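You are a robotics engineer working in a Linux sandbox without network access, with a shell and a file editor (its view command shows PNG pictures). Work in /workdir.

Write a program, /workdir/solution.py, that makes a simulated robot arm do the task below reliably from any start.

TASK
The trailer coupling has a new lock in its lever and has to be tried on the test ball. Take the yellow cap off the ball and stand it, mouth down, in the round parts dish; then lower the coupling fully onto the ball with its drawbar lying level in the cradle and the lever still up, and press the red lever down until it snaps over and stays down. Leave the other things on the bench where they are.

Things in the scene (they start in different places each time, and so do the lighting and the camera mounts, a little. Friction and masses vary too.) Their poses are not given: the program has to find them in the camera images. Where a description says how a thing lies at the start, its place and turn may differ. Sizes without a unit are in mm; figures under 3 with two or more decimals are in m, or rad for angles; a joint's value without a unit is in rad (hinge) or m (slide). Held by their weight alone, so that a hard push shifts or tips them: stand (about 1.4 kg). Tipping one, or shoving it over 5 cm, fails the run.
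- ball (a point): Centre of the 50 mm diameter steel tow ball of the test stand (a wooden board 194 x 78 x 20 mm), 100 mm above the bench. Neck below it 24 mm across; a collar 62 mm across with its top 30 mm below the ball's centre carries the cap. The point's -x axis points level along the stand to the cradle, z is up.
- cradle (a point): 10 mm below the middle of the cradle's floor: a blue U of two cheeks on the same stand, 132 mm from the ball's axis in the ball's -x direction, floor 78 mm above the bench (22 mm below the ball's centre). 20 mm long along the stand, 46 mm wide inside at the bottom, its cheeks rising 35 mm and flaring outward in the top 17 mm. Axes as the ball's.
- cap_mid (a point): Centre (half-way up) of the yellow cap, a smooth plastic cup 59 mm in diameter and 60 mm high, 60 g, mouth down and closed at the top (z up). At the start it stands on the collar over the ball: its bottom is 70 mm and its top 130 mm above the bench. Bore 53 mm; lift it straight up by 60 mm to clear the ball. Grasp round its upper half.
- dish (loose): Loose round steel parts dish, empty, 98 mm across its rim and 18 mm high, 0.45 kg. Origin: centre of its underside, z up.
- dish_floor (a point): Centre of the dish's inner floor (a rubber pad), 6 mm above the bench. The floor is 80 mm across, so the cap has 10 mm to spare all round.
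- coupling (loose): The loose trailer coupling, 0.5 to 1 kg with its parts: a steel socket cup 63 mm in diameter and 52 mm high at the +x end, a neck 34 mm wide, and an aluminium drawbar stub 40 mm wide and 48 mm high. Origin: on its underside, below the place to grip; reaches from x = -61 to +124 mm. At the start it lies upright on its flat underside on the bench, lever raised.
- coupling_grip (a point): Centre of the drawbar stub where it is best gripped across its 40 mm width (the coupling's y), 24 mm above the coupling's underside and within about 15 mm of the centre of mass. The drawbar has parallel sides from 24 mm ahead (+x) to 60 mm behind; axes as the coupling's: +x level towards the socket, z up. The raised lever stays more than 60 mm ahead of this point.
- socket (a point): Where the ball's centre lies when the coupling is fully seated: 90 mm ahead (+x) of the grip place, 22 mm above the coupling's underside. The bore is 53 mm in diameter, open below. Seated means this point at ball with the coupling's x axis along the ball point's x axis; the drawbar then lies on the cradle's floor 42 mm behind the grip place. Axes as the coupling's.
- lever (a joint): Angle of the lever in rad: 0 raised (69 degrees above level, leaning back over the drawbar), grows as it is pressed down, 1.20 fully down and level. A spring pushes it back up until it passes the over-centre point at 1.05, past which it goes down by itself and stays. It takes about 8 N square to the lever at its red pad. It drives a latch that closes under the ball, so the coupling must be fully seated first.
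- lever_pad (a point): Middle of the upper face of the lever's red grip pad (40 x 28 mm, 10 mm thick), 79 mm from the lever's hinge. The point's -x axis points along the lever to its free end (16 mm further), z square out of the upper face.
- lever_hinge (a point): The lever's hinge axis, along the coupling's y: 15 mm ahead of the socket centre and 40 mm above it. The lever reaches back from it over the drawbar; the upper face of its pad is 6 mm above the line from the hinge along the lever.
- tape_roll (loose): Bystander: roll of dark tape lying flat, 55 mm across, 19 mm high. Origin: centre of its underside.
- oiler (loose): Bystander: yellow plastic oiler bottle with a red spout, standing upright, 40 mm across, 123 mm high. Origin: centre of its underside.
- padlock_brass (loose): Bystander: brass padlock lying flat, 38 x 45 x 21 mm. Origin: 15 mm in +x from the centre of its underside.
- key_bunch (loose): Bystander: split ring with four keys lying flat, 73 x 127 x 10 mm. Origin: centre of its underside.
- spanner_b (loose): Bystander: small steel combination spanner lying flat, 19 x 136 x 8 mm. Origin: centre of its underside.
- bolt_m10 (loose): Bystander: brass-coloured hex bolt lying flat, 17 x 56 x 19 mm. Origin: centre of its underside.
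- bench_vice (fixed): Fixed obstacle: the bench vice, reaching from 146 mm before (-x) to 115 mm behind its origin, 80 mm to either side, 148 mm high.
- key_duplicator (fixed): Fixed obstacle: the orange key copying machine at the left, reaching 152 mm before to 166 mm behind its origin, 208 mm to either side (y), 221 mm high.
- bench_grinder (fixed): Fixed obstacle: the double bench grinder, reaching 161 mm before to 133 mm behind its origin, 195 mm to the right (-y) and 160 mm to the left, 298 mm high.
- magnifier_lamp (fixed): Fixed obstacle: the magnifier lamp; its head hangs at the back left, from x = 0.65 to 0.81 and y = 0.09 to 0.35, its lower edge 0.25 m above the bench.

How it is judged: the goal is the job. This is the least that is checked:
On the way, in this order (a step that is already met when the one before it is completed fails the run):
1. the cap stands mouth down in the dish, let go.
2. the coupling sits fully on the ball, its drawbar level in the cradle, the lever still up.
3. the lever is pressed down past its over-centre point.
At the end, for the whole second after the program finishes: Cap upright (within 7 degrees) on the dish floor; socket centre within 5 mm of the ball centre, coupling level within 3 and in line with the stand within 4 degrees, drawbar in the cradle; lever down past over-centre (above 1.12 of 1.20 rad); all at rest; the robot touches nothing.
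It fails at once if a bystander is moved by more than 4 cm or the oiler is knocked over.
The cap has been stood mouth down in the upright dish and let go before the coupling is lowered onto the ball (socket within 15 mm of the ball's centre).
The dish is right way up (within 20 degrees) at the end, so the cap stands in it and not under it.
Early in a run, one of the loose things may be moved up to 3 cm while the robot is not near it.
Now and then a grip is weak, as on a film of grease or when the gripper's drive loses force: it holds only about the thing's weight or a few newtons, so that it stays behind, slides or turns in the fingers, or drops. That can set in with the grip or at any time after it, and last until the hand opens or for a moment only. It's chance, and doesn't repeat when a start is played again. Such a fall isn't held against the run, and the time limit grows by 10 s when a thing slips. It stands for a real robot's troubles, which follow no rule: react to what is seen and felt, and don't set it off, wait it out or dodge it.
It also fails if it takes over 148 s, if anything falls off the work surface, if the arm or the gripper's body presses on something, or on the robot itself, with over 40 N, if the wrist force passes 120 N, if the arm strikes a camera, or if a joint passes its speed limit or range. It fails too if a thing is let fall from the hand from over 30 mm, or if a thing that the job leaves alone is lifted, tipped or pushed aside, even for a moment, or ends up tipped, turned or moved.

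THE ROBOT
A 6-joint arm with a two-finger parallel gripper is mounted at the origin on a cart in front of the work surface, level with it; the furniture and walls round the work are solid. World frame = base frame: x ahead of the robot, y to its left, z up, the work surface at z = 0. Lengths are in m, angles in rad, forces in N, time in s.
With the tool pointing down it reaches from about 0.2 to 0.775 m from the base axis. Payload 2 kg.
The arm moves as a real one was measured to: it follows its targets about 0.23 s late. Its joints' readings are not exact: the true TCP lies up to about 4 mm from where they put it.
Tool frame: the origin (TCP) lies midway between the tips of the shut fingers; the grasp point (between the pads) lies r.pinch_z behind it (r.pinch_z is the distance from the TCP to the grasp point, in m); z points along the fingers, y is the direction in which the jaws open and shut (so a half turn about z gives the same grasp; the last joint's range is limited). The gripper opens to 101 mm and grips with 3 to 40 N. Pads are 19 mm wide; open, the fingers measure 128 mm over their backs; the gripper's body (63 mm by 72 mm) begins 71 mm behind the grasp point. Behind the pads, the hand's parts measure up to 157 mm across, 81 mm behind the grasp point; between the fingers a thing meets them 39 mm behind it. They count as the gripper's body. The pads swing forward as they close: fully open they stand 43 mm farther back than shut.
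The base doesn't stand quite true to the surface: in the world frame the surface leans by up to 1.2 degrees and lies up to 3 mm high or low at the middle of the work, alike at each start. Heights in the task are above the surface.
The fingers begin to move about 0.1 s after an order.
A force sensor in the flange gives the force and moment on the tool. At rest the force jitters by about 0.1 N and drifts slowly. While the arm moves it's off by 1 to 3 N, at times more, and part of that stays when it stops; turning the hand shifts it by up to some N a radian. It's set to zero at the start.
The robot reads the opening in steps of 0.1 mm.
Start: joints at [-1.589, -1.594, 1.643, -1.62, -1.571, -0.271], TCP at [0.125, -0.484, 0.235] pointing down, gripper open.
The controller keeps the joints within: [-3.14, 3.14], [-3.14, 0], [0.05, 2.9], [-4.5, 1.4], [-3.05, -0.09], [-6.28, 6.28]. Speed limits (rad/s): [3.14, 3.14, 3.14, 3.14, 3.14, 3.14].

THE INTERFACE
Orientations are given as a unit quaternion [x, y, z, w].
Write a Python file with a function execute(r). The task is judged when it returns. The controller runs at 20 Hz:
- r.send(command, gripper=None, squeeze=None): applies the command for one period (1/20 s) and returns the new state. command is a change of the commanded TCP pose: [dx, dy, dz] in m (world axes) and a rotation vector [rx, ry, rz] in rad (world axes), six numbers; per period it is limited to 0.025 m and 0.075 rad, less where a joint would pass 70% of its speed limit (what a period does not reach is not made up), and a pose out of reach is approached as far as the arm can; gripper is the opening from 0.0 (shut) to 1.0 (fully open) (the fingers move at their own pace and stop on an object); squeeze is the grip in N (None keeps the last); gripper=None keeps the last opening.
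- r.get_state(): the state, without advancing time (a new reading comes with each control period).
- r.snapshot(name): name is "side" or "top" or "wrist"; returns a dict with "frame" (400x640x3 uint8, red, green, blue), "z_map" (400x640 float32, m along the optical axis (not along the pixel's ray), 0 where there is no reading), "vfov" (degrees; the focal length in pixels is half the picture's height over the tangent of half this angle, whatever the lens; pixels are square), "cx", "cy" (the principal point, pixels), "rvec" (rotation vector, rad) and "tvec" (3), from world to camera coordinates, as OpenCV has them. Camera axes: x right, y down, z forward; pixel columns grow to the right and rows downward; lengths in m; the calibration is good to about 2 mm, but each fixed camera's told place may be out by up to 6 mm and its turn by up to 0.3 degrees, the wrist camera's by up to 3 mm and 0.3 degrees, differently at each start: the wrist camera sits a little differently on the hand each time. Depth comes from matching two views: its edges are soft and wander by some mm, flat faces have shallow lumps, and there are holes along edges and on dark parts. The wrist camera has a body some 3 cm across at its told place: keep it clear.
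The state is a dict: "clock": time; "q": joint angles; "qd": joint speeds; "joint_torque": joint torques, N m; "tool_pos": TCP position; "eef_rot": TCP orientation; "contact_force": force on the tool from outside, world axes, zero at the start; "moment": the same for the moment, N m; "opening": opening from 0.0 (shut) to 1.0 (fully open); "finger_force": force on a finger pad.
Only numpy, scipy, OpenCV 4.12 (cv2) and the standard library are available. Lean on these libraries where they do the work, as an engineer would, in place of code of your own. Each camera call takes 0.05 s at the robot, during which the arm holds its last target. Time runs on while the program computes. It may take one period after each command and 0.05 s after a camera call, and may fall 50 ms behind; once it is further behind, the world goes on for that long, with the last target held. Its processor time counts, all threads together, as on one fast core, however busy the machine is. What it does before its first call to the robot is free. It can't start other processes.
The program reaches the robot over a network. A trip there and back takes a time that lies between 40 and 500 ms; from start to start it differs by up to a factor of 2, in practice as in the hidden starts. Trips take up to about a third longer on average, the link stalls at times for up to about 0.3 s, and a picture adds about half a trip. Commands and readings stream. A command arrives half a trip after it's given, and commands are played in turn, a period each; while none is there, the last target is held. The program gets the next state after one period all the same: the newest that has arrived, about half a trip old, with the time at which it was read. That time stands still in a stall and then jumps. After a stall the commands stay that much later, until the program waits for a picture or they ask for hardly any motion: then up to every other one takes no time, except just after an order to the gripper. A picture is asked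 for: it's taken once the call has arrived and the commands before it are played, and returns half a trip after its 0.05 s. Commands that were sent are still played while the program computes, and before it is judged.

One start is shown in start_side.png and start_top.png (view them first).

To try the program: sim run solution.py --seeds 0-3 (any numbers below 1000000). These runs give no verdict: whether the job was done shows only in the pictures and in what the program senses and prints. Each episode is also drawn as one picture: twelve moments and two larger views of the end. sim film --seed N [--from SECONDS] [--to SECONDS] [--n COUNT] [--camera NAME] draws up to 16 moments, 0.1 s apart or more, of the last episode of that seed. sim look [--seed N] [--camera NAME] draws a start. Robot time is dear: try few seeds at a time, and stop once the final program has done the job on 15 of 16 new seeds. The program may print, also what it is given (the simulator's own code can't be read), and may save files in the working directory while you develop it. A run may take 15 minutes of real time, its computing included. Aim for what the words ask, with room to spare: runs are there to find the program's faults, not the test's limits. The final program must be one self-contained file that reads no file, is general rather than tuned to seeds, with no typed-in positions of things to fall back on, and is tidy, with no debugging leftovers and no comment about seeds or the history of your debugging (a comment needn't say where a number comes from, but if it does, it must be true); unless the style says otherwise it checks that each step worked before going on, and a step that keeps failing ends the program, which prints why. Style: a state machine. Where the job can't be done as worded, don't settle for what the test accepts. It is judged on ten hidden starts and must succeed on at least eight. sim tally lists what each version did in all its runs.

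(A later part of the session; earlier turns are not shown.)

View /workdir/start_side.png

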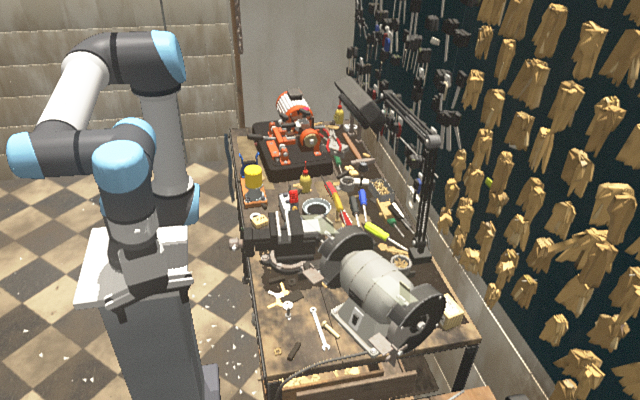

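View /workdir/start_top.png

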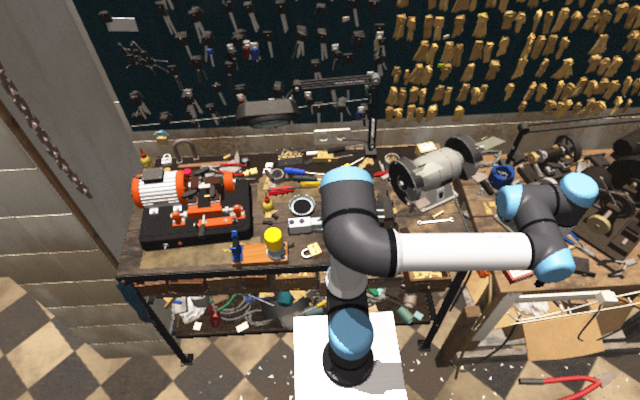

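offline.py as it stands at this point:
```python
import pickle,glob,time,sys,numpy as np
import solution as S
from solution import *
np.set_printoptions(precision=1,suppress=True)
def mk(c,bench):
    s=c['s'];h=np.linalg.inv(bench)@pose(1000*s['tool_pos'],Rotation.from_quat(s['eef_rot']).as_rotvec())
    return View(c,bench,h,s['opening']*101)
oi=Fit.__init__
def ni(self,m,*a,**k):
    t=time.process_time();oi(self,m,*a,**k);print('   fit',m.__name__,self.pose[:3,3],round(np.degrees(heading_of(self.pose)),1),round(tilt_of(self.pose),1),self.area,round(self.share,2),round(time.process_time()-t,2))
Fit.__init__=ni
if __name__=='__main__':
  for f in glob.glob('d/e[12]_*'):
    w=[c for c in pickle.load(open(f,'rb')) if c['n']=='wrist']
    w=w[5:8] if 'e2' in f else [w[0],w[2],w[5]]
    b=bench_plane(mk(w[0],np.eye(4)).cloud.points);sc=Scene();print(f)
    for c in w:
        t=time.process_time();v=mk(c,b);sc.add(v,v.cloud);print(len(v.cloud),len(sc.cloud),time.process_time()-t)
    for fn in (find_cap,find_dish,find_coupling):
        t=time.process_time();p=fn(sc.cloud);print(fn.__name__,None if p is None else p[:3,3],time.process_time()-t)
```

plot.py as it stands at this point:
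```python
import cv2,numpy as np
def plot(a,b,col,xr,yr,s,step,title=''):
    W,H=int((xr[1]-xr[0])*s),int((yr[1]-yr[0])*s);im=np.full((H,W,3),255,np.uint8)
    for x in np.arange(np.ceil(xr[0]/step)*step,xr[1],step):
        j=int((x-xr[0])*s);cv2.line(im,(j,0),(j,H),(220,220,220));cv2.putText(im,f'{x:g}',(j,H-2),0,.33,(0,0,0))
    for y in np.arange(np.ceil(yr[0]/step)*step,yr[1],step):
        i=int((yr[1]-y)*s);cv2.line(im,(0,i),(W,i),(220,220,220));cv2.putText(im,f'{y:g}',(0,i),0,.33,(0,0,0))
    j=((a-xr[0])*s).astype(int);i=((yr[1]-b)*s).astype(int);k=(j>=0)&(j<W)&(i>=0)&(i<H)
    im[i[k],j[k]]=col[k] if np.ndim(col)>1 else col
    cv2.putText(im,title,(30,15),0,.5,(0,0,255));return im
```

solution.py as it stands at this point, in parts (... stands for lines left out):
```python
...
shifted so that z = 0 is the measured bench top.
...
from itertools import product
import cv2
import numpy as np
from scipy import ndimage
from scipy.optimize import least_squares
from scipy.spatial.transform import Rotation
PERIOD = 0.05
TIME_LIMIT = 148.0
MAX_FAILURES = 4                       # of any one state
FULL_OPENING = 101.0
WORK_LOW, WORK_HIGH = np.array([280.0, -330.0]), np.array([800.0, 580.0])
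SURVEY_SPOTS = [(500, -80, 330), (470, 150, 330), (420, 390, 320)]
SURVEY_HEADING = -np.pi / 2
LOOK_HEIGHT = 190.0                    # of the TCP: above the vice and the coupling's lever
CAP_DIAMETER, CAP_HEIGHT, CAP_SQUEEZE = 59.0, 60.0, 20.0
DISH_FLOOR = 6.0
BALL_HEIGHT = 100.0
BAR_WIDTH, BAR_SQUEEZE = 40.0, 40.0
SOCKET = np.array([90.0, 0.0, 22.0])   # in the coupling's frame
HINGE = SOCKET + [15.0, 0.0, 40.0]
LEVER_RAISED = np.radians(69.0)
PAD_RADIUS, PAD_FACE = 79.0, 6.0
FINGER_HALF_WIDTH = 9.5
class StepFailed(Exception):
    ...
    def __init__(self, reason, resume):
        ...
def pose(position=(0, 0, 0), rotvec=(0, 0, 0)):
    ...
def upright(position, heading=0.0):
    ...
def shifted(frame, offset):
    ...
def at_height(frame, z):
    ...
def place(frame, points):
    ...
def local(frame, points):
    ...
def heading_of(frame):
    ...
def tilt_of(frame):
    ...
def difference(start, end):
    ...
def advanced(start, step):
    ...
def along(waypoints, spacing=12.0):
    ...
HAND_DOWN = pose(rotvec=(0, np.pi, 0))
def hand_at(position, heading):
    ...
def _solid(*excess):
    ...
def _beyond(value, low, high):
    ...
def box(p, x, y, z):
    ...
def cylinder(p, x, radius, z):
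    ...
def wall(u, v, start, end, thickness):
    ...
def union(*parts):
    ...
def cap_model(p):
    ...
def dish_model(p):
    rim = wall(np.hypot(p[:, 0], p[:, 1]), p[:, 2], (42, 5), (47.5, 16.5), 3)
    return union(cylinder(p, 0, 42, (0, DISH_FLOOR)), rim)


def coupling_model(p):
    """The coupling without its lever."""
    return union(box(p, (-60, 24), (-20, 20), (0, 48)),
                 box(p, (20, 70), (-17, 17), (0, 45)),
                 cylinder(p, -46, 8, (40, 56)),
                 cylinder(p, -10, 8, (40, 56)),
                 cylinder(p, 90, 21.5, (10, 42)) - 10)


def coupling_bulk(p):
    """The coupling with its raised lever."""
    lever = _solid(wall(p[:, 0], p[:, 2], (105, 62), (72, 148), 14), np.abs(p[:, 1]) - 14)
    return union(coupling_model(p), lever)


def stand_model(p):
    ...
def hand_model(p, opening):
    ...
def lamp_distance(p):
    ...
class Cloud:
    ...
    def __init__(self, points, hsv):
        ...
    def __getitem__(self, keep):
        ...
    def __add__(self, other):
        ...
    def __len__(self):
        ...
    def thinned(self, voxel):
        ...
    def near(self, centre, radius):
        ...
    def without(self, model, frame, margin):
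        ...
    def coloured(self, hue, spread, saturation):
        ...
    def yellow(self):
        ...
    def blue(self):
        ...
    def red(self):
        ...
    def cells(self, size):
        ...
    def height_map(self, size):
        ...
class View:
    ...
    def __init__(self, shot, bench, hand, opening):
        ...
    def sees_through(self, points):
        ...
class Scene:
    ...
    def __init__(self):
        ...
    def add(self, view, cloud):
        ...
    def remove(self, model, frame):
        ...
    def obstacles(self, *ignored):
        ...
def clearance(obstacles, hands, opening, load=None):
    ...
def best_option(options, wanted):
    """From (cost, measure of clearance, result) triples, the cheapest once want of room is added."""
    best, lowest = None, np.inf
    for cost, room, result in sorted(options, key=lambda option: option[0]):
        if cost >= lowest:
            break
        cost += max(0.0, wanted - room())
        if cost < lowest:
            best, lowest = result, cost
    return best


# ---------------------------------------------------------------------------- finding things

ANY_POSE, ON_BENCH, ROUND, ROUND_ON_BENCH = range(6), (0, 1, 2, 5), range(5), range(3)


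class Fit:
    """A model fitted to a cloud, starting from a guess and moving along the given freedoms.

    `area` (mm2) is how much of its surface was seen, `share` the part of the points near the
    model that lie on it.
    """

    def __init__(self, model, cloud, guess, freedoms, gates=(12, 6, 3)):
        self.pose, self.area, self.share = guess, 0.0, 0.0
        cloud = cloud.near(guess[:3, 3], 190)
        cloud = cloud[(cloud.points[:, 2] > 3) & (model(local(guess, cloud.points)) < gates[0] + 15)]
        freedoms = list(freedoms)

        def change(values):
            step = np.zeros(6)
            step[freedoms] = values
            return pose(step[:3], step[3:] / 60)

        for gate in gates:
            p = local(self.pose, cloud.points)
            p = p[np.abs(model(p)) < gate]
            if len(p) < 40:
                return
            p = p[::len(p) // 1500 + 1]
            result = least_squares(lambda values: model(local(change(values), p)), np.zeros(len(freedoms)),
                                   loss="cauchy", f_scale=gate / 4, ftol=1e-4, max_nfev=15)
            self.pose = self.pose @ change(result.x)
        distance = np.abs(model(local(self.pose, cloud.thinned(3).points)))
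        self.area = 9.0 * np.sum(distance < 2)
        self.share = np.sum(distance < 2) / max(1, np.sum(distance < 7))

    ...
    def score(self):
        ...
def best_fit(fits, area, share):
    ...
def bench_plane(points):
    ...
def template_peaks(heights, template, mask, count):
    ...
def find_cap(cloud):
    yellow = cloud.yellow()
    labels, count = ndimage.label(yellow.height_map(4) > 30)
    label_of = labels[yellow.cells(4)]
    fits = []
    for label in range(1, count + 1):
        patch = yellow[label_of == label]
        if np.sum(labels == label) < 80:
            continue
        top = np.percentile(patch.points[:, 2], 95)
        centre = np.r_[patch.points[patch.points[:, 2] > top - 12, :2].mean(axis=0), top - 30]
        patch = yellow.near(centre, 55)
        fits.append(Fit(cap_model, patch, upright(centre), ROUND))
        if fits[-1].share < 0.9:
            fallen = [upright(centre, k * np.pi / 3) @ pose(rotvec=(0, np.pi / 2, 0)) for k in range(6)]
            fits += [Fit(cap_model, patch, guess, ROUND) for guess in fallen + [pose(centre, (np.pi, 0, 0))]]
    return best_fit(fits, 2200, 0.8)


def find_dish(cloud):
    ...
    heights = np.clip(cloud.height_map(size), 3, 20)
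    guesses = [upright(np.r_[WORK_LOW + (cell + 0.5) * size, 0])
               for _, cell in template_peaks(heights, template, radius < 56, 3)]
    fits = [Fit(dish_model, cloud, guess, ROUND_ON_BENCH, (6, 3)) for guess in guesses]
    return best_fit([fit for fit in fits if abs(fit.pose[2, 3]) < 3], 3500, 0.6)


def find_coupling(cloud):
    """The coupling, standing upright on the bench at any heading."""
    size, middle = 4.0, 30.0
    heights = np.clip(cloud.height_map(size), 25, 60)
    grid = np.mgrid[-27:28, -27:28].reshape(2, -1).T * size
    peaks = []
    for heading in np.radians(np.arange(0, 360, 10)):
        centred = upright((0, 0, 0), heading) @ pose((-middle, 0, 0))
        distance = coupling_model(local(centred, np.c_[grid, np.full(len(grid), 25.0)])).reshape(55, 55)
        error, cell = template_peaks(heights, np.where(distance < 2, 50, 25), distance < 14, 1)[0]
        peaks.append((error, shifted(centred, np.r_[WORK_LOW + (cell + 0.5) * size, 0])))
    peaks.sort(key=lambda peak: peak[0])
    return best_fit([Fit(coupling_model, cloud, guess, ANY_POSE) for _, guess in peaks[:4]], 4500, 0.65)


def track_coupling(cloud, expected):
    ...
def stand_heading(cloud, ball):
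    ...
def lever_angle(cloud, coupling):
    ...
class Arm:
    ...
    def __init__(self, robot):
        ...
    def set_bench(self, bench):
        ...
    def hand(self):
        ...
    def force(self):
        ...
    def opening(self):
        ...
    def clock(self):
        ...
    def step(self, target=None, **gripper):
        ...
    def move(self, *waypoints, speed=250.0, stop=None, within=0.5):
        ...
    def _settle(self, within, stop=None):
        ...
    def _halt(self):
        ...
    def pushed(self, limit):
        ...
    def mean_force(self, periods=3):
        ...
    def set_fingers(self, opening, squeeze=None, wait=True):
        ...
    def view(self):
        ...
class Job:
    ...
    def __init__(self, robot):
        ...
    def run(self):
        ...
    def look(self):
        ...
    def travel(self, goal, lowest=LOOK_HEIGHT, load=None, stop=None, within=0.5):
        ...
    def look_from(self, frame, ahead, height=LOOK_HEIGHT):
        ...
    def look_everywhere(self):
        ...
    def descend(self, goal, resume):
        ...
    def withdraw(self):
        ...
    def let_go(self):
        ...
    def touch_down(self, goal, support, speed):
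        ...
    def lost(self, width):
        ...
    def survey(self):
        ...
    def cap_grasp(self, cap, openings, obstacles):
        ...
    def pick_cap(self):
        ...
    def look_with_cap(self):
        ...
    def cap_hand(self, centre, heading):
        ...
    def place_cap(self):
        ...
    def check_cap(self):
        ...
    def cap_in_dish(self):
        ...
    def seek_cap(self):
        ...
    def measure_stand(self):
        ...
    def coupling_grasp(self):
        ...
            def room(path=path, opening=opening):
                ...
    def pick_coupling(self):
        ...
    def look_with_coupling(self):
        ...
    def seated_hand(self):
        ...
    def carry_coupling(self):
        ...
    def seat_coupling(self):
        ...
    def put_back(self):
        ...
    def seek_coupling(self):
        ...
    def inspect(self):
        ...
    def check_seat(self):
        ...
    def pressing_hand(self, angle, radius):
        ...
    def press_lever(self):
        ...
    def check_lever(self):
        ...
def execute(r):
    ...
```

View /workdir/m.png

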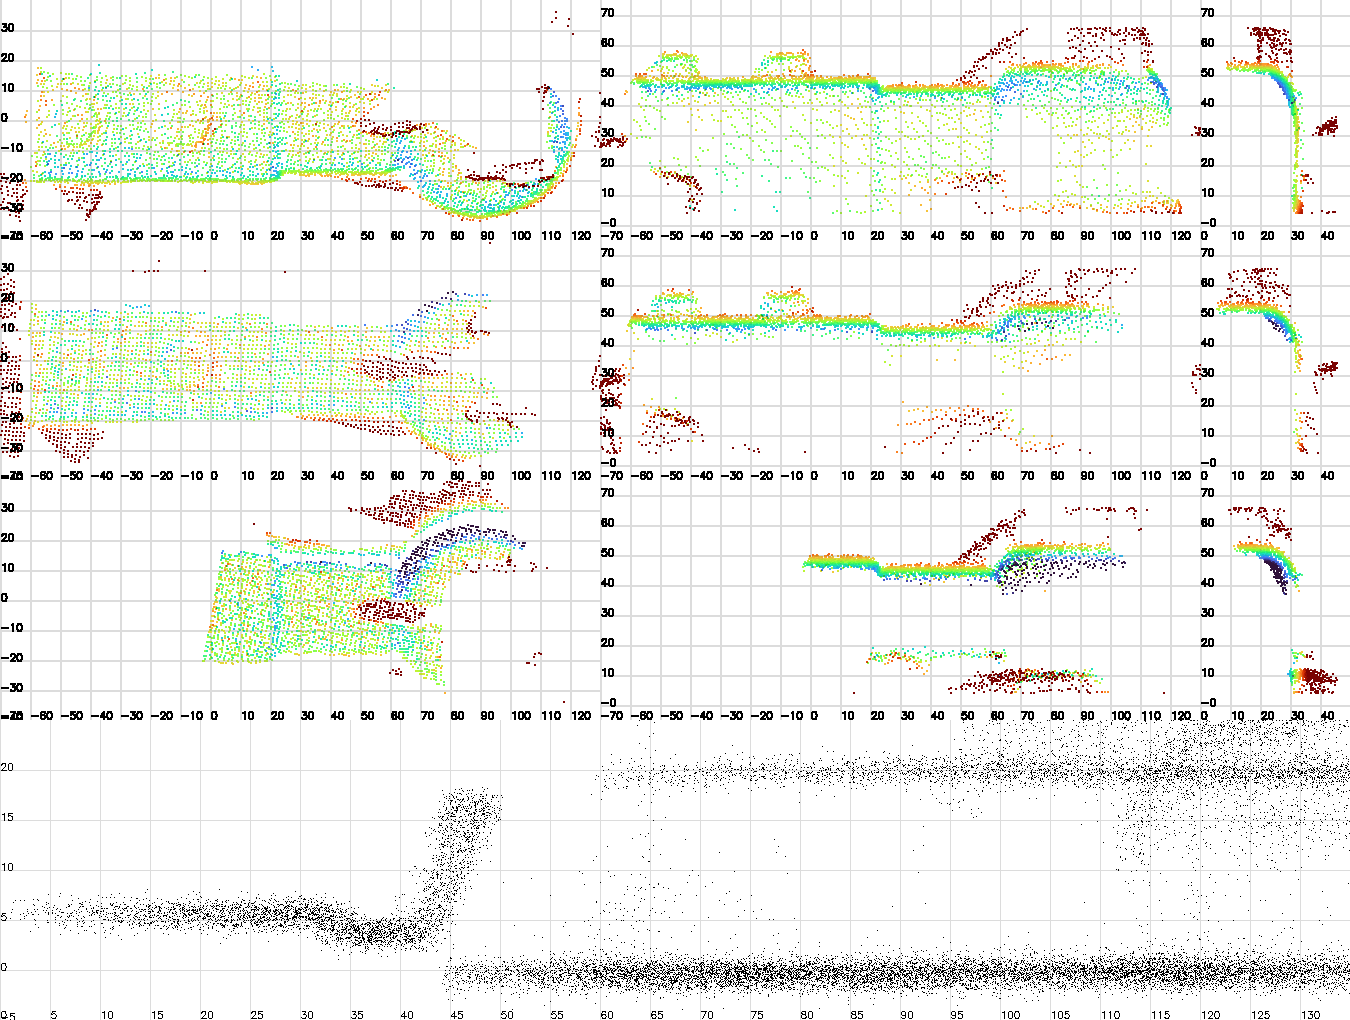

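```bash
cd /workdir; python3 - <<'E'
s=open('solution.py').read()
a=s.index('    return union(box(p, (-60, 24)');b=s.index('def coupling_bulk')
s=s[:a]+'''    rib = _solid(wall(p[:, 0], p[:, 2], (48, 40), (72, 60), 8), np.abs(p[:, 1]) - 3)
    return union(box(p, (-57, 21), (-17, 17), (3, 45)) - 3,
                 box(p, (20, 70), (-14, 14), (3, 42)) - 3,
                 cylinder(p, -46, 8, (40, 56.5)),
                 cylinder(p, -8, 8, (40, 56.5)),
                 np.maximum(cylinder(p, 90, 17.5, (-20, 38.5)) - 14, -p[:, 2]),
                 rib)


'''+s[b:]
s=s.replace('''    rim = wall(np.hypot(p[:, 0], p[:, 1]), p[:, 2], (42, 5), (47.5, 16.5), 3)
    return union(cylinder(p, 0, 42, (0, DISH_FLOOR)), rim)''','''    rim = wall(np.hypot(p[:, 0], p[:, 1]), p[:, 2], (44.5, 4), (47.5, 16), 3)
    return union(cylinder(p, 0, 34, (0, DISH_FLOOR)), cylinder(p, 0, 44, (0, 4)), rim)''')
s=s.replace('''    `area` (mm2) is how''','''    Points below `floor` in the model's frame are left out, as clutter may lie against it there.
    `area` (mm2) is how''')
s=s.replace("freedoms, gates=(12, 6, 3)):","freedoms, gates=(12, 6, 3), floor=-np.inf):")
s=s.replace("p = p[np.abs(model(p)) < gate]","p = p[(np.abs(model(p)) < gate) & (p[:, 2] > floor)]")
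s=s.replace("distance = np.abs(model(local(self.pose, cloud.thinned(3).points)))","p = local(self.pose, cloud.thinned(3).points)\n        distance = np.abs(model(p[p[:, 2] > floor]))")
s=s.replace("def find_coupling(cloud):","def fit_coupling(cloud, guess):\n    return Fit(coupling_model, cloud, guess, ANY_POSE, floor=26)\n\n\ndef find_coupling(cloud):")
for g in ('guess','expected','swung'):
    s=s.replace(f"Fit(coupling_model, cloud, {g}, ANY_POSE)",f"fit_coupling(cloud, {g})")
s=s.replace("return best_fit(fits, 2200, 0.8)","return best_fit(fits, 2200, 0.87)")
open('solution.py','w').write(s)
E
cat > t1.py <<'E'
from offline import *
from plot import *
w=[c for c in pickle.load(open('d/e1_83917.pkl','rb')) if c['n']=='wrist']
w2=[c for c in pickle.load(open('d/e2_24538.pkl','rb')) if c['n']=='wrist']
rows=[]
for c in (w[3],w[5],w2[9],w2[8],w2[7]):
    b=bench_plane(mk(c,np.eye(4)).cloud.points);v=mk(c,b);T=find_coupling(v.cloud)
    p=local(T,v.cloud.points);d=coupling_model(p);k=(d<14)&(p[:,2]>26);p=p[k];d=d[k]
    col=cv2.applyColorMap(np.clip((d+4)/8*255,0,255).astype(np.uint8)[:,None],cv2.COLORMAP_TURBO)[:,0]
    k=p[:,0]>60;r=np.hypot(p[:,0]-90,p[:,1])
    ims=[plot(p[:,0],p[:,1],col,(-70,130),(-40,40),3,10),plot(p[:,0],p[:,2],col,(-70,130),(-5,75),3,10),plot(r[k],p[k,2],col[k],(0,50),(-5,75),3,10)]
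    rows.append(cv2.erode(np.hstack(ims),np.ones((2,2))))
cv2.imwrite('m.png',np.vstack(rows))
E
python3 t1.py; python3 dev.py; sim run devrun.py --seeds 4
```

View /workdir/m.png

```text
   fit coupling_model [568.4 173.4  -0.5] -84.2 0.7 13113.0 0.95 0.04
   fit coupling_model [568.5 173.4  -0.5] -84.3 0.6 13122.0 0.95 0.03
   fit coupling_model [569.2 112.    1.8] 91.3 4.9 6327.0 0.48 0.04
   fit coupling_model [569.  112.3   1.8] 91.5 4.6 6390.0 0.48 0.05
   fit coupling_model [564.7 170.7  -0.3] -84.6 1.1 10818.0 0.91 0.04
   fit coupling_model [564.7 170.7  -0.3] -84.6 1.0 10818.0 0.91 0.04
   fit coupling_model [566.1 111.5   1.8] 95.2 3.7 5319.0 0.46 0.04
   fit coupling_model [566.9 110.2   1.8] 95.8 3.8 5328.0 0.46 0.05
   fit coupling_model [380.8 413.   -0.1] -80.4 0.7 6228.0 0.93 0.03
   fit coupling_model [381.  413.2   0. ] -80.3 1.4 6237.0 0.94 0.03
   fit coupling_model [400.  321.5   5.1] 100.8 7.0 4968.0 0.75 0.05
   fit coupling_model [380.8 413.   -0.1] -80.4 0.7 6228.0 0.93 0.04
   fit coupling_model [381.  413.8  -0. ] -80.8 0.7 10899.0 0.93 0.03
   fit coupling_model [395.1 340.9   2.9] 102.8 4.3 6543.0 0.6 0.07
   fit coupling_model [381.  413.8  -0. ] -80.9 0.7 10908.0 0.93 0.04
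   fit coupling_model [396.  341.3   2.7] 101.7 4.4 6435.0 0.59 0.05
   fit coupling_model [381.4 414.6  -0. ] -80.9 0.4 9270.0 0.92 0.03
   fit coupling_model [395.8 342.6   2.8] 103.1 4.4 5400.0 0.57 0.07
   fit coupling_model [381.4 414.5  -0.1] -80.9 0.4 9288.0 0.92 0.03
   fit coupling_model [396.3 342.5   2.9] 103.4 4.3 5382.0 0.57 0.07
seed 4: ran (81.68 s, 2.51 s of it while the program computed)
  peaks (forces smoothed over 0.04 s; joint_speed as a share of its limit): {'wrist_N': 10.34, 'joint_speed': 0.46}
  printed:
       0.0 s  survey
            fit find_cap 9 [386.9 232.  100.1] hd -0.0 tilt 0.0 area 5994 share 0.97
            fit find_dish 3 [577.9 131.    0.6] hd 0.0 tilt 0.0 area 10953 share 0.91
            fit find_coupling 4 [490.5 102.8   0.1] hd -81.8 tilt 0.5 area 9783 share 0.80
      12.4 s  pick_cap
            fit find_cap 1 [387.9 230.  100.4] hd -0.0 tilt 0.6 area 3825 share 0.99
      23.1 s  place_cap
            option cap_grasp cost 3.0 room 20.3
            option travel cost 5.0 room -2.1
            fit look_with_cap 2 [577.4 132.2 208.1] hd 60.0 tilt 0.4 area 6831 share 1.00
            fit find_dish 3 [577.8 130.8  -0.3] hd 0.0 tilt 0.0 area 12195 share 0.87
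            fit look_with_cap 2 [577.8 130.8  60.3] hd 60.0 tilt 0.6 area 7461 share 1.00
            touch True dz -1.8 [-2.7 -0.2 10.5] support 2.0
      40.1 s  check_cap
            fit find_cap 9 [578.7 130.6  35.3] hd -0.0 tilt 0.8 area 4968 share 0.99
      41.0 s  measure_stand
            option travel cost 0.0 room -4.0
            fit measure_stand 2 [387.1 228.  100.7] hd -94.1 tilt 0.0 area 22788 share 0.87
      44.5 s  pick_coupling
            option travel cost 0.0 room 8.3
            fit track_coupling 1 [490.1 101.   -0.3] hd -81.5 tilt 0.5 area 11754 share 0.94
            lever 0.09442775786696478
            option coupling_grasp cost 1.4 room 12.0
            fit track_coupling 1 [488.8 103.5  12.6] hd -80.4 tilt 1.0 area 7605 share 0.95
      56.3 s  carry_coupling
            option carry_coupling cost 2.9 room -10.8
            option travel cost 0.0 room 3.9
      60.6 s  seat_coupling
            fit track_coupling 1 [393.  317.7 138.1] hd -94.3 tilt 0.0 area 7614 share 0.98
            touch True dz -0.4 [-3.4 -1.6 10.4] support 4.6
      72.2 s  check_seat
            fit track_coupling 1 [393.5 316.5  78.5] hd -95.2 tilt 0.6 area 10611 share 0.92
            lever None
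            seat err [-3.9 -3.6 -1.2] [ 0.6 -0.2 -1.8]
      75.9 s  check_seat failed: the lever's pad is not in sight
      75.9 s  check_seat
            fit track_coupling 1 [393.  316.5  78.5] hd -95.0 tilt 0.6 area 10512 share 0.92
            lever None
            seat err [-3.7 -3.5 -1. ] [ 0.5 -0.1 -1.6]
      77.7 s  check_seat failed: the lever's pad is not in sight
      77.7 s  check_seat
            fit track_coupling 1 [393.  316.   78.5] hd -94.9 tilt 0.5 area 10539 share 0.92
            lever None
            seat err [-3.5 -4.1 -0.9] [ 0.4 -0.3 -1.3]
      78.8 s  check_seat failed: the lever's pad is not in sight
      78.8 s  check_seat
            fit track_coupling 1 [393.1 316.4  78.6] hd -94.9 tilt 0.6 area 10413 share 0.93
            lever None
            seat err [ 1.7 -3.5 -1. ] [ 0.6 -0.1  0.9]
      79.9 s  check_seat failed: the lever's pad is not in sight
    Gave up in check_seat: the lever's pad is not in sight.
    saved 34442
seed 4 drawn, picture: /workdir/pics/film_6_4.png
1 run
```

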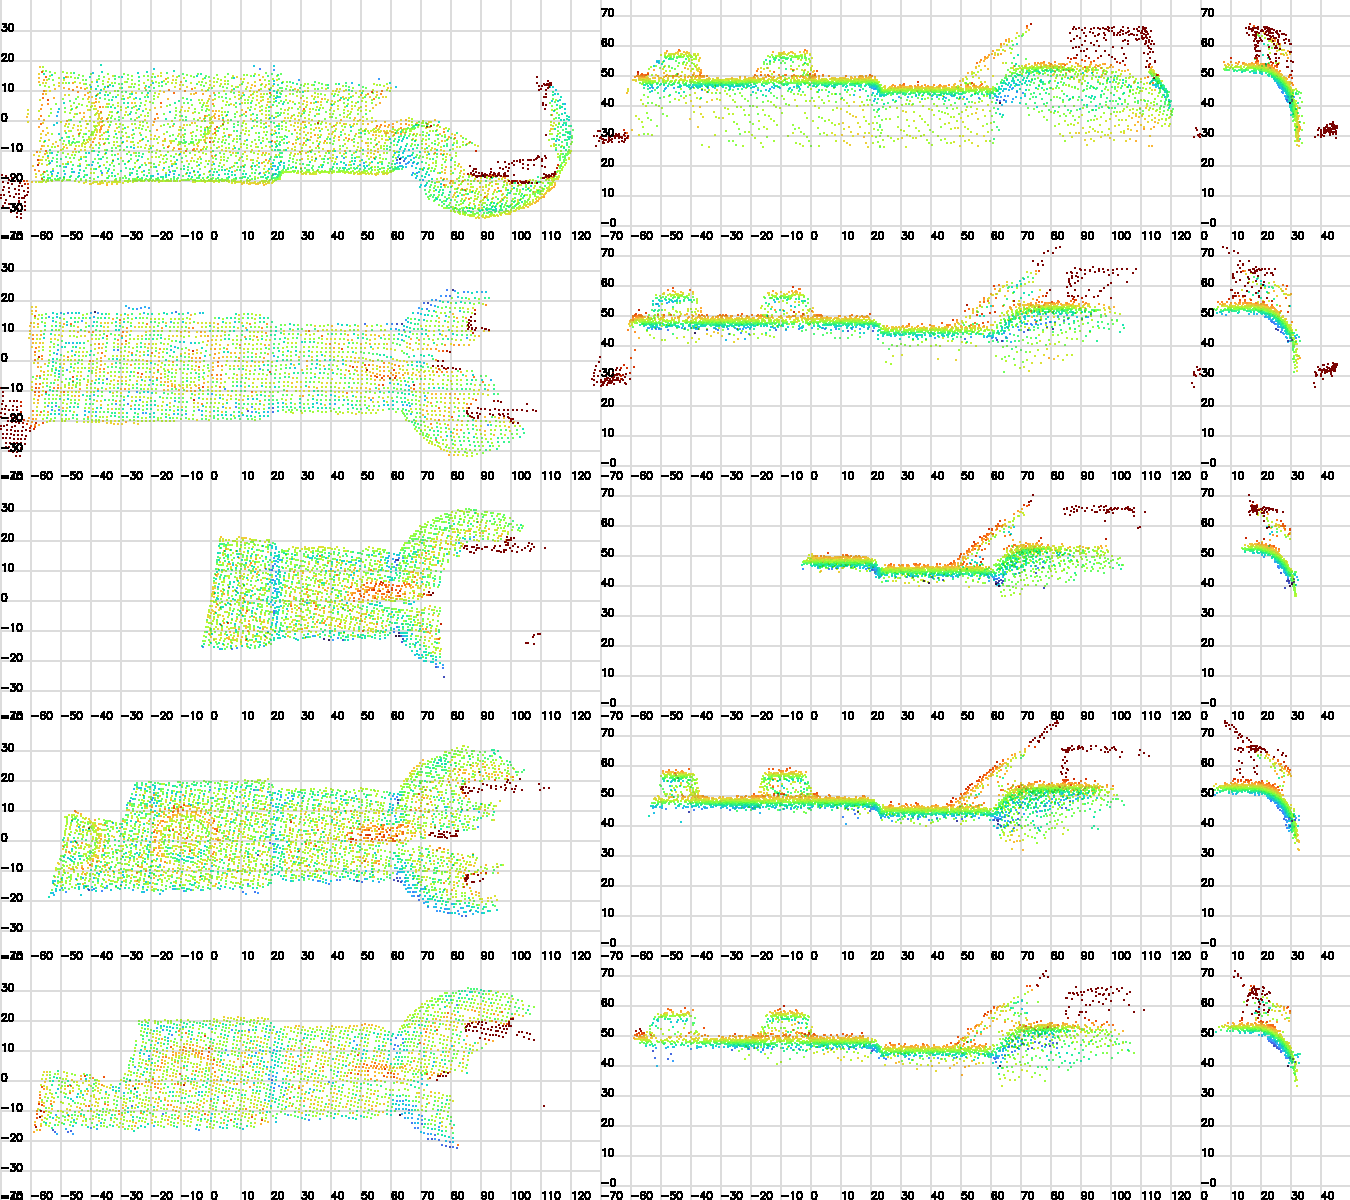

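```bash
cd /workdir; cat > sheet.py <<'E'
import pickle,sys,cv2,numpy as np
o=pickle.load(open(f'd/r_{sys.argv[1]}.pkl','rb'))['shots']
idx=[int(i) for i in sys.argv[2].split(',')] if len(sys.argv)>2 else range(len(o))
ims=[]
for i in idx:
    im=o[i]['frame'][...,::-1].copy();cv2.putText(im,f"{i} t={o[i]['s']['clock']:.1f}",(5,25),0,.8,(0,255,0),2);ims.append(im)
n=2 if len(ims)<7 else 4
if n==4: ims=[cv2.resize(i,(416,260),interpolation=cv2.INTER_AREA) for i in ims]
while len(ims)%n: ims.append(ims[0]*0)
cv2.imwrite('m.png',np.vstack([np.hstack(ims[i:i+n]) for i in range(0,len(ims),n)]))
E
python3 sheet.py 34442
cat > trace.py <<'E'
import pickle,sys,numpy as np
np.set_printoptions(precision=1,suppress=True)
o=pickle.load(open(f'd/r_{sys.argv[1]}.pkl','rb'))['log'];a,b,k=float(sys.argv[2]),float(sys.argv[3]),int(sys.argv[4])
cum=o[0][2]['tool_pos']*1000
for i,(c,g,s) in enumerate(o):
    cum=cum+c[:3]*1000
    if a<=s['clock']<=b and i%k==0: print('%.2f'%s['clock'],'cmd',cum,'pos',s['tool_pos']*1000,'F',s['contact_force'],'M',s['moment']*100,'op %.1f ff %.1f'%(s['opening']*101,s['finger_force']))
E
python3 trace.py 34442 46 72 5
```

View /workdir/m.png

```text
46.18 cmd [492.   79.4 188.3] pos [472.  116.5 187.9] F [ 3.5  1.2 -0. ] M [  1.2 -19.2   7.3] op 62.0 ff 0.0
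46.42 cmd [492.   79.4 188.3] pos [488.5  86.2 188.2] F [ 4.6  2.3 -1.4] M [  3.3 -15.6   6.2] op 62.0 ff 0.0
46.65 cmd [492.   79.4 188.3] pos [491.5  80.4 188.3] F [ 4.5  3.1 -0.4] M [ 10.3 -13.    6.3] op 62.0 ff 0.0
48.01 cmd [490.6  87.7 188.2] pos [492.   79.4 188.3] F [4.6 3.  0.1] M [  9.9 -13.4   5.7] op 62.0 ff 0.0
48.22 cmd [488.1 102.2 188.1] pos [492.   79.4 188.3] F [ 4.8  2.8 -0.2] M [  9.8 -11.2   6.8] op 62.0 ff 0.0
48.52 cmd [488.1 102.2 188.1] pos [492.   79.8 188.3] F [ 4.7  2.6 -0.1] M [  9.7 -12.6   7.3] op 62.0 ff 0.0
48.77 cmd [488.1 102.2 188.1] pos [490.8  86.5 188.2] F [4.9 1.7 0. ] M [  5.4 -11.9   5.6] op 62.0 ff 0.0
48.99 cmd [488.1 102.2 188.1] pos [488.9  97.5 188.1] F [5.  2.  0.4] M [  9.9 -10.6   4.7] op 62.0 ff 0.0
49.27 cmd [488.2 102.1 178.5] pos [488.2 101.7 188.1] F [ 4.3  2.6 -0.2] M [  7.4 -11.3   5.2] op 62.0 ff 0.0
49.48 cmd [488.6 101.9 140.1] pos [488.1 102.1 188.1] F [ 4.8  1.9 -0.2] M [  7.4 -11.5   5.5] op 62.0 ff 0.0
49.75 cmd [489.  101.6 100.1] pos [488.1 102.2 188. ] F [4.7 2.3 0.4] M [  6.8 -11.1   6.9] op 62.0 ff 0.0
49.98 cmd [489.4 101.3  66.6] pos [488.4 102.1 180.6] F [3.8 2.2 1.8] M [  6.9 -12.1   6.5] op 62.0 ff 0.0
50.27 cmd [489.4 101.3  62.8] pos [489.1 101.8 142.6] F [3.5 3.2 0.9] M [  8.1 -13.3   5.9] op 62.0 ff 0.0
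50.48 cmd [489.4 101.3  62.8] pos [489.5 101.6 111.3] F [4.5 1.9 0.6] M [  8.8 -12.6   5.4] op 62.0 ff 0.0
50.75 cmd [489.5 101.3  55.3] pos [489.5 101.4  74.2] F [ 4.5  1.6 -0.3] M [  7.6 -12.6   6.1] op 62.0 ff 0.0
50.92 cmd [489.6 101.2  40.3] pos [489.4 101.3  65.7] F [ 4.8  2.9 -0.3] M [  7.9 -11.9   6.2] op 62.0 ff 0.0
51.26 cmd [489.8 101.1  25.3] pos [489.4 101.3  62.9] F [5.2 3.2 0.3] M [  8.5 -13.7   6. ] op 62.0 ff 0.0
51.47 cmd [489.9 101.   17.8] pos [489.5 101.3  56.9] F [4.5 3.5 0.2] M [  8.3 -11.8   5.8] op 62.0 ff 0.0
51.73 cmd [489.9 101.   17.8] pos [489.7 101.2  42.5] F [4.8 2.  0.7] M [  8.2 -11.9   6.7] op 62.0 ff 0.0
52.00 cmd [489.9 101.   17.8] pos [489.8 101.1  30.1] F [4.7 2.9 0.4] M [  9.4 -12.4   5.6] op 62.0 ff 0.0
52.27 cmd [489.9 101.   17.8] pos [489.8 101.   19.8] F [4.8 2.3 0.6] M [  8.6 -12.9   6.4] op 62.0 ff 0.0
52.52 cmd [489.9 101.   17.8] pos [489.8 101.   18.1] F [4.4 2.5 0.3] M [  7.5 -12.    6.3] op 62.0 ff 0.0
52.77 cmd [489.9 101.   17.8] pos [489.9 101.   17.9] F [4.5 2.4 0.3] M [  7.5 -11.7   5.2] op 62.0 ff 0.0
53.02 cmd [489.9 101.   17.8] pos [489.9 101.   17.8] F [4.4 2.5 0.3] M [  7.1 -13.2   5.5] op 62.0 ff 0.0
53.27 cmd [489.9 101.   17.8] pos [489.9 101.   17.9] F [4.6 2.7 0.3] M [  7.  -15.    6.9] op 57.9 ff 0.0
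53.43 cmd [489.9 101.   17.8] pos [490.2 101.   18.1] F [ 0.6  2.6 12.3] M [  4.1 134.6   2.8] op 39.3 ff 36.4
53.77 cmd [489.8 101.   20.3] pos [490.3 101.   18.3] F [4.9 2.9 6. ] M [21.8 -6.4  4.7] op 39.3 ff 37.7
53.98 cmd [489.7 101.1  32.8] pos [490.3 101.   18.3] F [4.5 3.  6. ] M [20.6 -4.7  4.6] op 39.3 ff 37.7
54.27 cmd [489.7 101.1  32.8] pos [490.3 101.   18.3] F [4.8 3.  6.3] M [21.2 -5.7  4.8] op 39.3 ff 37.7
54.51 cmd [489.7 101.1  32.8] pos [489.2 101.1  20.4] F [ 4.6  2.6 -7.9] M [18.5 -9.1  6.1] op 39.1 ff 38.9
54.77 cmd [489.7 101.1  32.8] pos [489.3 101.2  29.6] F [ 4.   3.1 -7.3] M [ 16.3 -10.    7.4] op 39.1 ff 38.9
54.99 cmd [489.7 101.1  32.8] pos [489.2 101.2  31.9] F [ 4.3  2.7 -7.2] M [ 16.4 -10.2   6. ] op 39.1 ff 38.9
55.23 cmd [489.7 101.1  32.8] pos [489.1 101.2  32.2] F [ 4.5  2.7 -7.7] M [ 17.2 -10.8   6.1] op 39.1 ff 38.9
56.55 cmd [489.7 100.1  33.9] pos [489.1 101.2  32.3] F [ 4.7  2.8 -7.6] M [ 15.7 -10.    5.4] op 39.1 ff 38.9
56.81 cmd [489.5  84.   55.8] pos [489.1 101.2  32.3] F [ 4.5  2.8 -7.6] M [ 15.5 -10.1   5.7] op 39.1 ff 38.9
57.06 cmd [489.1  81.5  92.2] pos [489.1 101.2  32.3] F [ 4.7  2.9 -7.7] M [ 15.2 -10.1   6. ] op 39.1 ff 38.9
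57.33 cmd [488.7  81.8 129.7] pos [489.   97.4  36.1] F [ 4.7  2.6 -7.7] M [ 19.1 -12.4   6.5] op 39.1 ff 38.9
57.57 cmd [488.4  82.  157.2] pos [489.   86.6  54.1] F [ 4.4  3.5 -8.6] M [  8.9 -10.2   5.5] op 39.1 ff 38.9
57.82 cmd [488.4  82.  158.5] pos [489.   82.2  85.6] F [ 5.9  2.4 -9.3] M [ 13.4 -10.2   5.6] op 39.1 ff 38.9
58.05 cmd [488.4  82.  158.5] pos [488.8  81.8 119.6] F [ 6.   3.6 -7.2] M [ 14.9 -10.1   6.8] op 39.1 ff 38.9
58.33 cmd [487.6  84.  158.5] pos [488.4  82.  151. ] F [ 5.5  1.8 -7.3] M [14.9 -8.5  6.1] op 39.1 ff 38.9
58.56 cmd [471.3 123.6 158. ] pos [488.   82.  156.8] F [ 4.9  2.6 -7.2] M [16.2 -8.9  7.3] op 39.1 ff 38.9
58.83 cmd [442.8 193.  157.3] pos [487.9  82.1 157.8] F [ 4.8  3.  -7.6] M [16.5 -9.6  6.9] op 39.1 ff 38.9
59.08 cmd [414.3 262.3 156.5] pos [485.5  88.  157.8] F [ 5.6  1.1 -8. ] M [ -4.5 -19.3   6.2] op 39.1 ff 38.9
59.31 cmd [394.3 310.9 155.9] pos [473.3 119.1 157.4] F [ 3.9  0.9 -8. ] M [ -4.9 -20.9   6.1] op 39.1 ff 38.9
59.54 cmd [392.  316.5 155.9] pos [450.4 177.  156.9] F [ 4.2  4.5 -8.7] M [ 23.5 -11.6   6.4] op 39.1 ff 38.9
59.80 cmd [392.  316.5 155.9] pos [422.4 245.4 156.1] F [ 5.6  3.  -9.2] M [ 27.6 -13.8   5.1] op 39.1 ff 38.9
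60.06 cmd [392.  316.5 155.9] pos [399.7 298.7 155.5] F [ 4.5  2.2 -7.2] M [49.7 -2.2  5.1] op 39.1 ff 38.9
60.27 cmd [392.  316.5 155.9] pos [393.1 313.3 155.3] F [ 4.9  2.2 -7.2] M [ 29.9 -11.9   6.2] op 39.1 ff 38.9
60.58 cmd [392.  316.5 155.9] pos [391.7 316.1 155.3] F [ 4.4  1.8 -7.3] M [ 21.5 -15.4   5.8] op 39.1 ff 38.9
61.83 cmd [392.2 316.3 150.8] pos [391.6 316.4 155.3] F [ 4.5  1.8 -7.2] M [ 19.8 -15.5   5.4] op 39.1 ff 38.9
62.08 cmd [392.2 316.3 150.8] pos [391.6 316.4 155.3] F [ 4.7  1.8 -7.1] M [ 20.3 -15.    7.2] op 39.1 ff 38.9
62.33 cmd [392.2 316.3 150.8] pos [391.7 316.3 154. ] F [ 5.   1.8 -7.2] M [ 21.5 -15.7   7.4] op 39.1 ff 38.9
62.49 cmd [392.2 316.3 150.8] pos [391.7 316.2 151.4] F [ 4.7  1.8 -7.5] M [ 20.2 -15.9   5.4] op 39.1 ff 38.9
62.83 cmd [392.2 316.3 150.8] pos [391.8 316.2 150.3] F [ 4.8  1.9 -6.9] M [ 21.2 -15.4   7. ] op 39.1 ff 38.9
63.08 cmd [392.2 316.3 150.8] pos [391.8 316.2 150.2] F [ 4.6  1.8 -6.8] M [ 20.7 -14.3   5.8] op 39.1 ff 38.9
63.29 cmd [392.2 316.3 150.8] pos [391.8 316.2 150.2] F [ 4.6  1.7 -6.9] M [ 21.8 -15.3   5.7] op 39.1 ff 38.9
63.59 cmd [392.2 316.3 150.8] pos [391.8 316.2 150.2] F [ 4.7  1.7 -6.7] M [ 20.8 -15.    5.7] op 39.1 ff 38.9
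63.84 cmd [392.3 316.3 144.8] pos [391.8 316.2 150.2] F [ 4.7  1.7 -7.2] M [ 21.6 -15.8   4.1] op 39.1 ff 38.9
64.05 cmd [392.4 316.3 137.4] pos [391.8 316.2 150.2] F [ 4.5  1.8 -6.9] M [ 19.2 -15.1   6.2] op 39.1 ff 38.9
64.31 cmd [392.4 316.2 129.9] pos [391.8 316.2 150.2] F [ 4.6  1.9 -6.7] M [ 20.1 -13.9   6.4] op 39.1 ff 38.9
64.58 cmd [392.5 316.1 122.4] pos [391.9 316.2 145.9] F [ 5.2  2.4 -6.8] M [ 23.5 -15.6   7. ] op 39.1 ff 38.9
64.84 cmd [392.6 316.1 114.9] pos [391.9 316.1 138.4] F [ 4.7  1.8 -7.2] M [ 22.2 -16.7   6.6] op 39.1 ff 38.9
65.00 cmd [392.7 316.  107.4] pos [392.  316.1 133.6] F [ 4.6  2.4 -7.4] M [ 21.9 -16.2   6.5] op 39.1 ff 38.9
65.24 cmd [392.7 316.   99.9] pos [392.1 316.  126.4] F [ 5.2  2.2 -6.8] M [ 22.3 -16.2   6.3] op 39.1 ff 38.9
65.58 cmd [392.8 316.   97.4] pos [392.4 316.4 116.7] F [ 6.4  5.  -6.6] M [125.4 -62.9  18.2] op 39.1 ff 39.0
65.82 cmd [392.8 316.   97.4] pos [392.4 316.3 109.4] F [ 6.3  5.5 -6.3] M [117.8 -59.6  15.7] op 39.1 ff 38.9
66.01 cmd [392.8 316.   97.4] pos [392.5 316.2 103.6] F [ 6.   5.2 -6.6] M [109.2 -52.3  14.9] op 39.1 ff 38.9
66.34 cmd [392.8 316.   97.4] pos [392.5 316.1  97.5] F [ 5.6  4.8 -6.5] M [102.7 -51.   16.8] op 39.1 ff 38.9
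66.54 cmd [392.8 316.   97.4] pos [392.5 316.1  97. ] F [ 5.9  4.8 -6.3] M [ 98.6 -49.8  13.5] op 39.1 ff 38.9
66.83 cmd [392.8 316.   97.4] pos [392.5 316.1  96.9] F [ 5.8  4.5 -6.1] M [ 98.3 -48.3  13.7] op 39.1 ff 38.9
67.08 cmd [392.8 316.   97.4] pos [392.5 316.1  96.9] F [ 5.9  4.6 -6.4] M [ 98.4 -49.9  14.4] op 39.1 ff 38.9
67.33 cmd [392.8 316.   96.4] pos [392.5 316.1  96.9] F [ 6.2  4.6 -6.5] M [ 97.9 -50.2  14.8] op 39.1 ff 38.9
67.57 cmd [392.8 316.   96.4] pos [392.5 316.1  96.9] F [ 5.9  4.7 -6.5] M [ 98.5 -48.8  14.2] op 39.1 ff 38.9
67.80 cmd [392.8 316.   96.4] pos [392.5 316.1  96.7] F [ 6.   4.6 -6.6] M [ 98.5 -47.7  15.1] op 39.1 ff 38.9
68.05 cmd [392.8 316.   96.4] pos [392.5 316.1  96.1] F [ 5.9  4.4 -6.6] M [ 98.5 -49.6  15. ] op 39.1 ff 38.9
68.33 cmd [392.8 316.   96.4] pos [392.5 316.1  95.9] F [ 5.5  4.4 -6.3] M [ 96.6 -47.5  13.3] op 39.1 ff 38.9
68.57 cmd [392.8 316.   96.4] pos [392.5 316.1  95.9] F [ 5.5  4.4 -6.4] M [ 96.4 -45.6  14.8] op 39.1 ff 38.9
68.84 cmd [392.8 316.   96.4] pos [392.5 316.1  95.9] F [ 5.9  4.5 -6.2] M [ 95.4 -44.7  12.4] op 39.1 ff 38.9
69.09 cmd [392.8 316.   95.4] pos [392.5 316.1  95.9] F [ 5.7  4.6 -6.2] M [ 94.9 -45.7  12.6] op 39.1 ff 38.9
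69.34 cmd [392.8 316.   95.4] pos [392.5 316.1  95.9] F [ 5.8  4.4 -6.3] M [ 95.4 -45.5  14.6] op 39.1 ff 38.9
69.58 cmd [392.8 316.   95.4] pos [392.5 316.   95.6] F [ 3.5  1.5 -0.7] M [31.  27.3 15.7] op 39.1 ff 39.6
69.82 cmd [392.8 316.   95.4] pos [392.6 316.   95.4] F [1.8 0.3 3.1] M [-10.1  82.3  17.6] op 39.1 ff 40.0
70.08 cmd [392.8 316.   95.4] pos [392.6 316.   95.4] F [1.6 0.4 3.4] M [-17.4  94.   18.1] op 39.1 ff 40.0
70.33 cmd [392.8 316.   95.4] pos [392.6 316.   95.4] F [1.1 0.3 3.8] M [-16.7  93.6  19. ] op 39.1 ff 40.0
70.42 cmd [392.8 316.   95.4] pos [392.6 316.   95.4] F [1.3 0.3 3.7] M [-16.8  94.3  18. ] op 39.1 ff 40.0
70.80 cmd [392.8 316.   95.4] pos [392.8 316.   95.4] F [4.9 1.6 0.5] M [  9.6 -15.6   6.4] op 61.8 ff 0.0
71.09 cmd [392.5 316.1 122.1] pos [392.8 316.   95.3] F [4.9 2.  0.5] M [  9.1 -14.5   4.8] op 62.0 ff 0.0
71.27 cmd [392.  316.5 173.3] pos [392.8 316.   95.3] F [4.9 1.9 0.4] M [  9.6 -15.1   5.9] op 62.0 ff 0.0
71.58 cmd [391.9 316.6 185.6] pos [392.7 315.9  95.9] F [ 5.   1.9 -0.2] M [  9.2 -13.9   5.9] op 62.0 ff 0.0
71.83 cmd [391.9 316.6 185.6] pos [392.6 316.1 116.5] F [ 3.7  2.5 -0.5] M [ 11.7 -11.    6.3] op 62.0 ff 0.0
```

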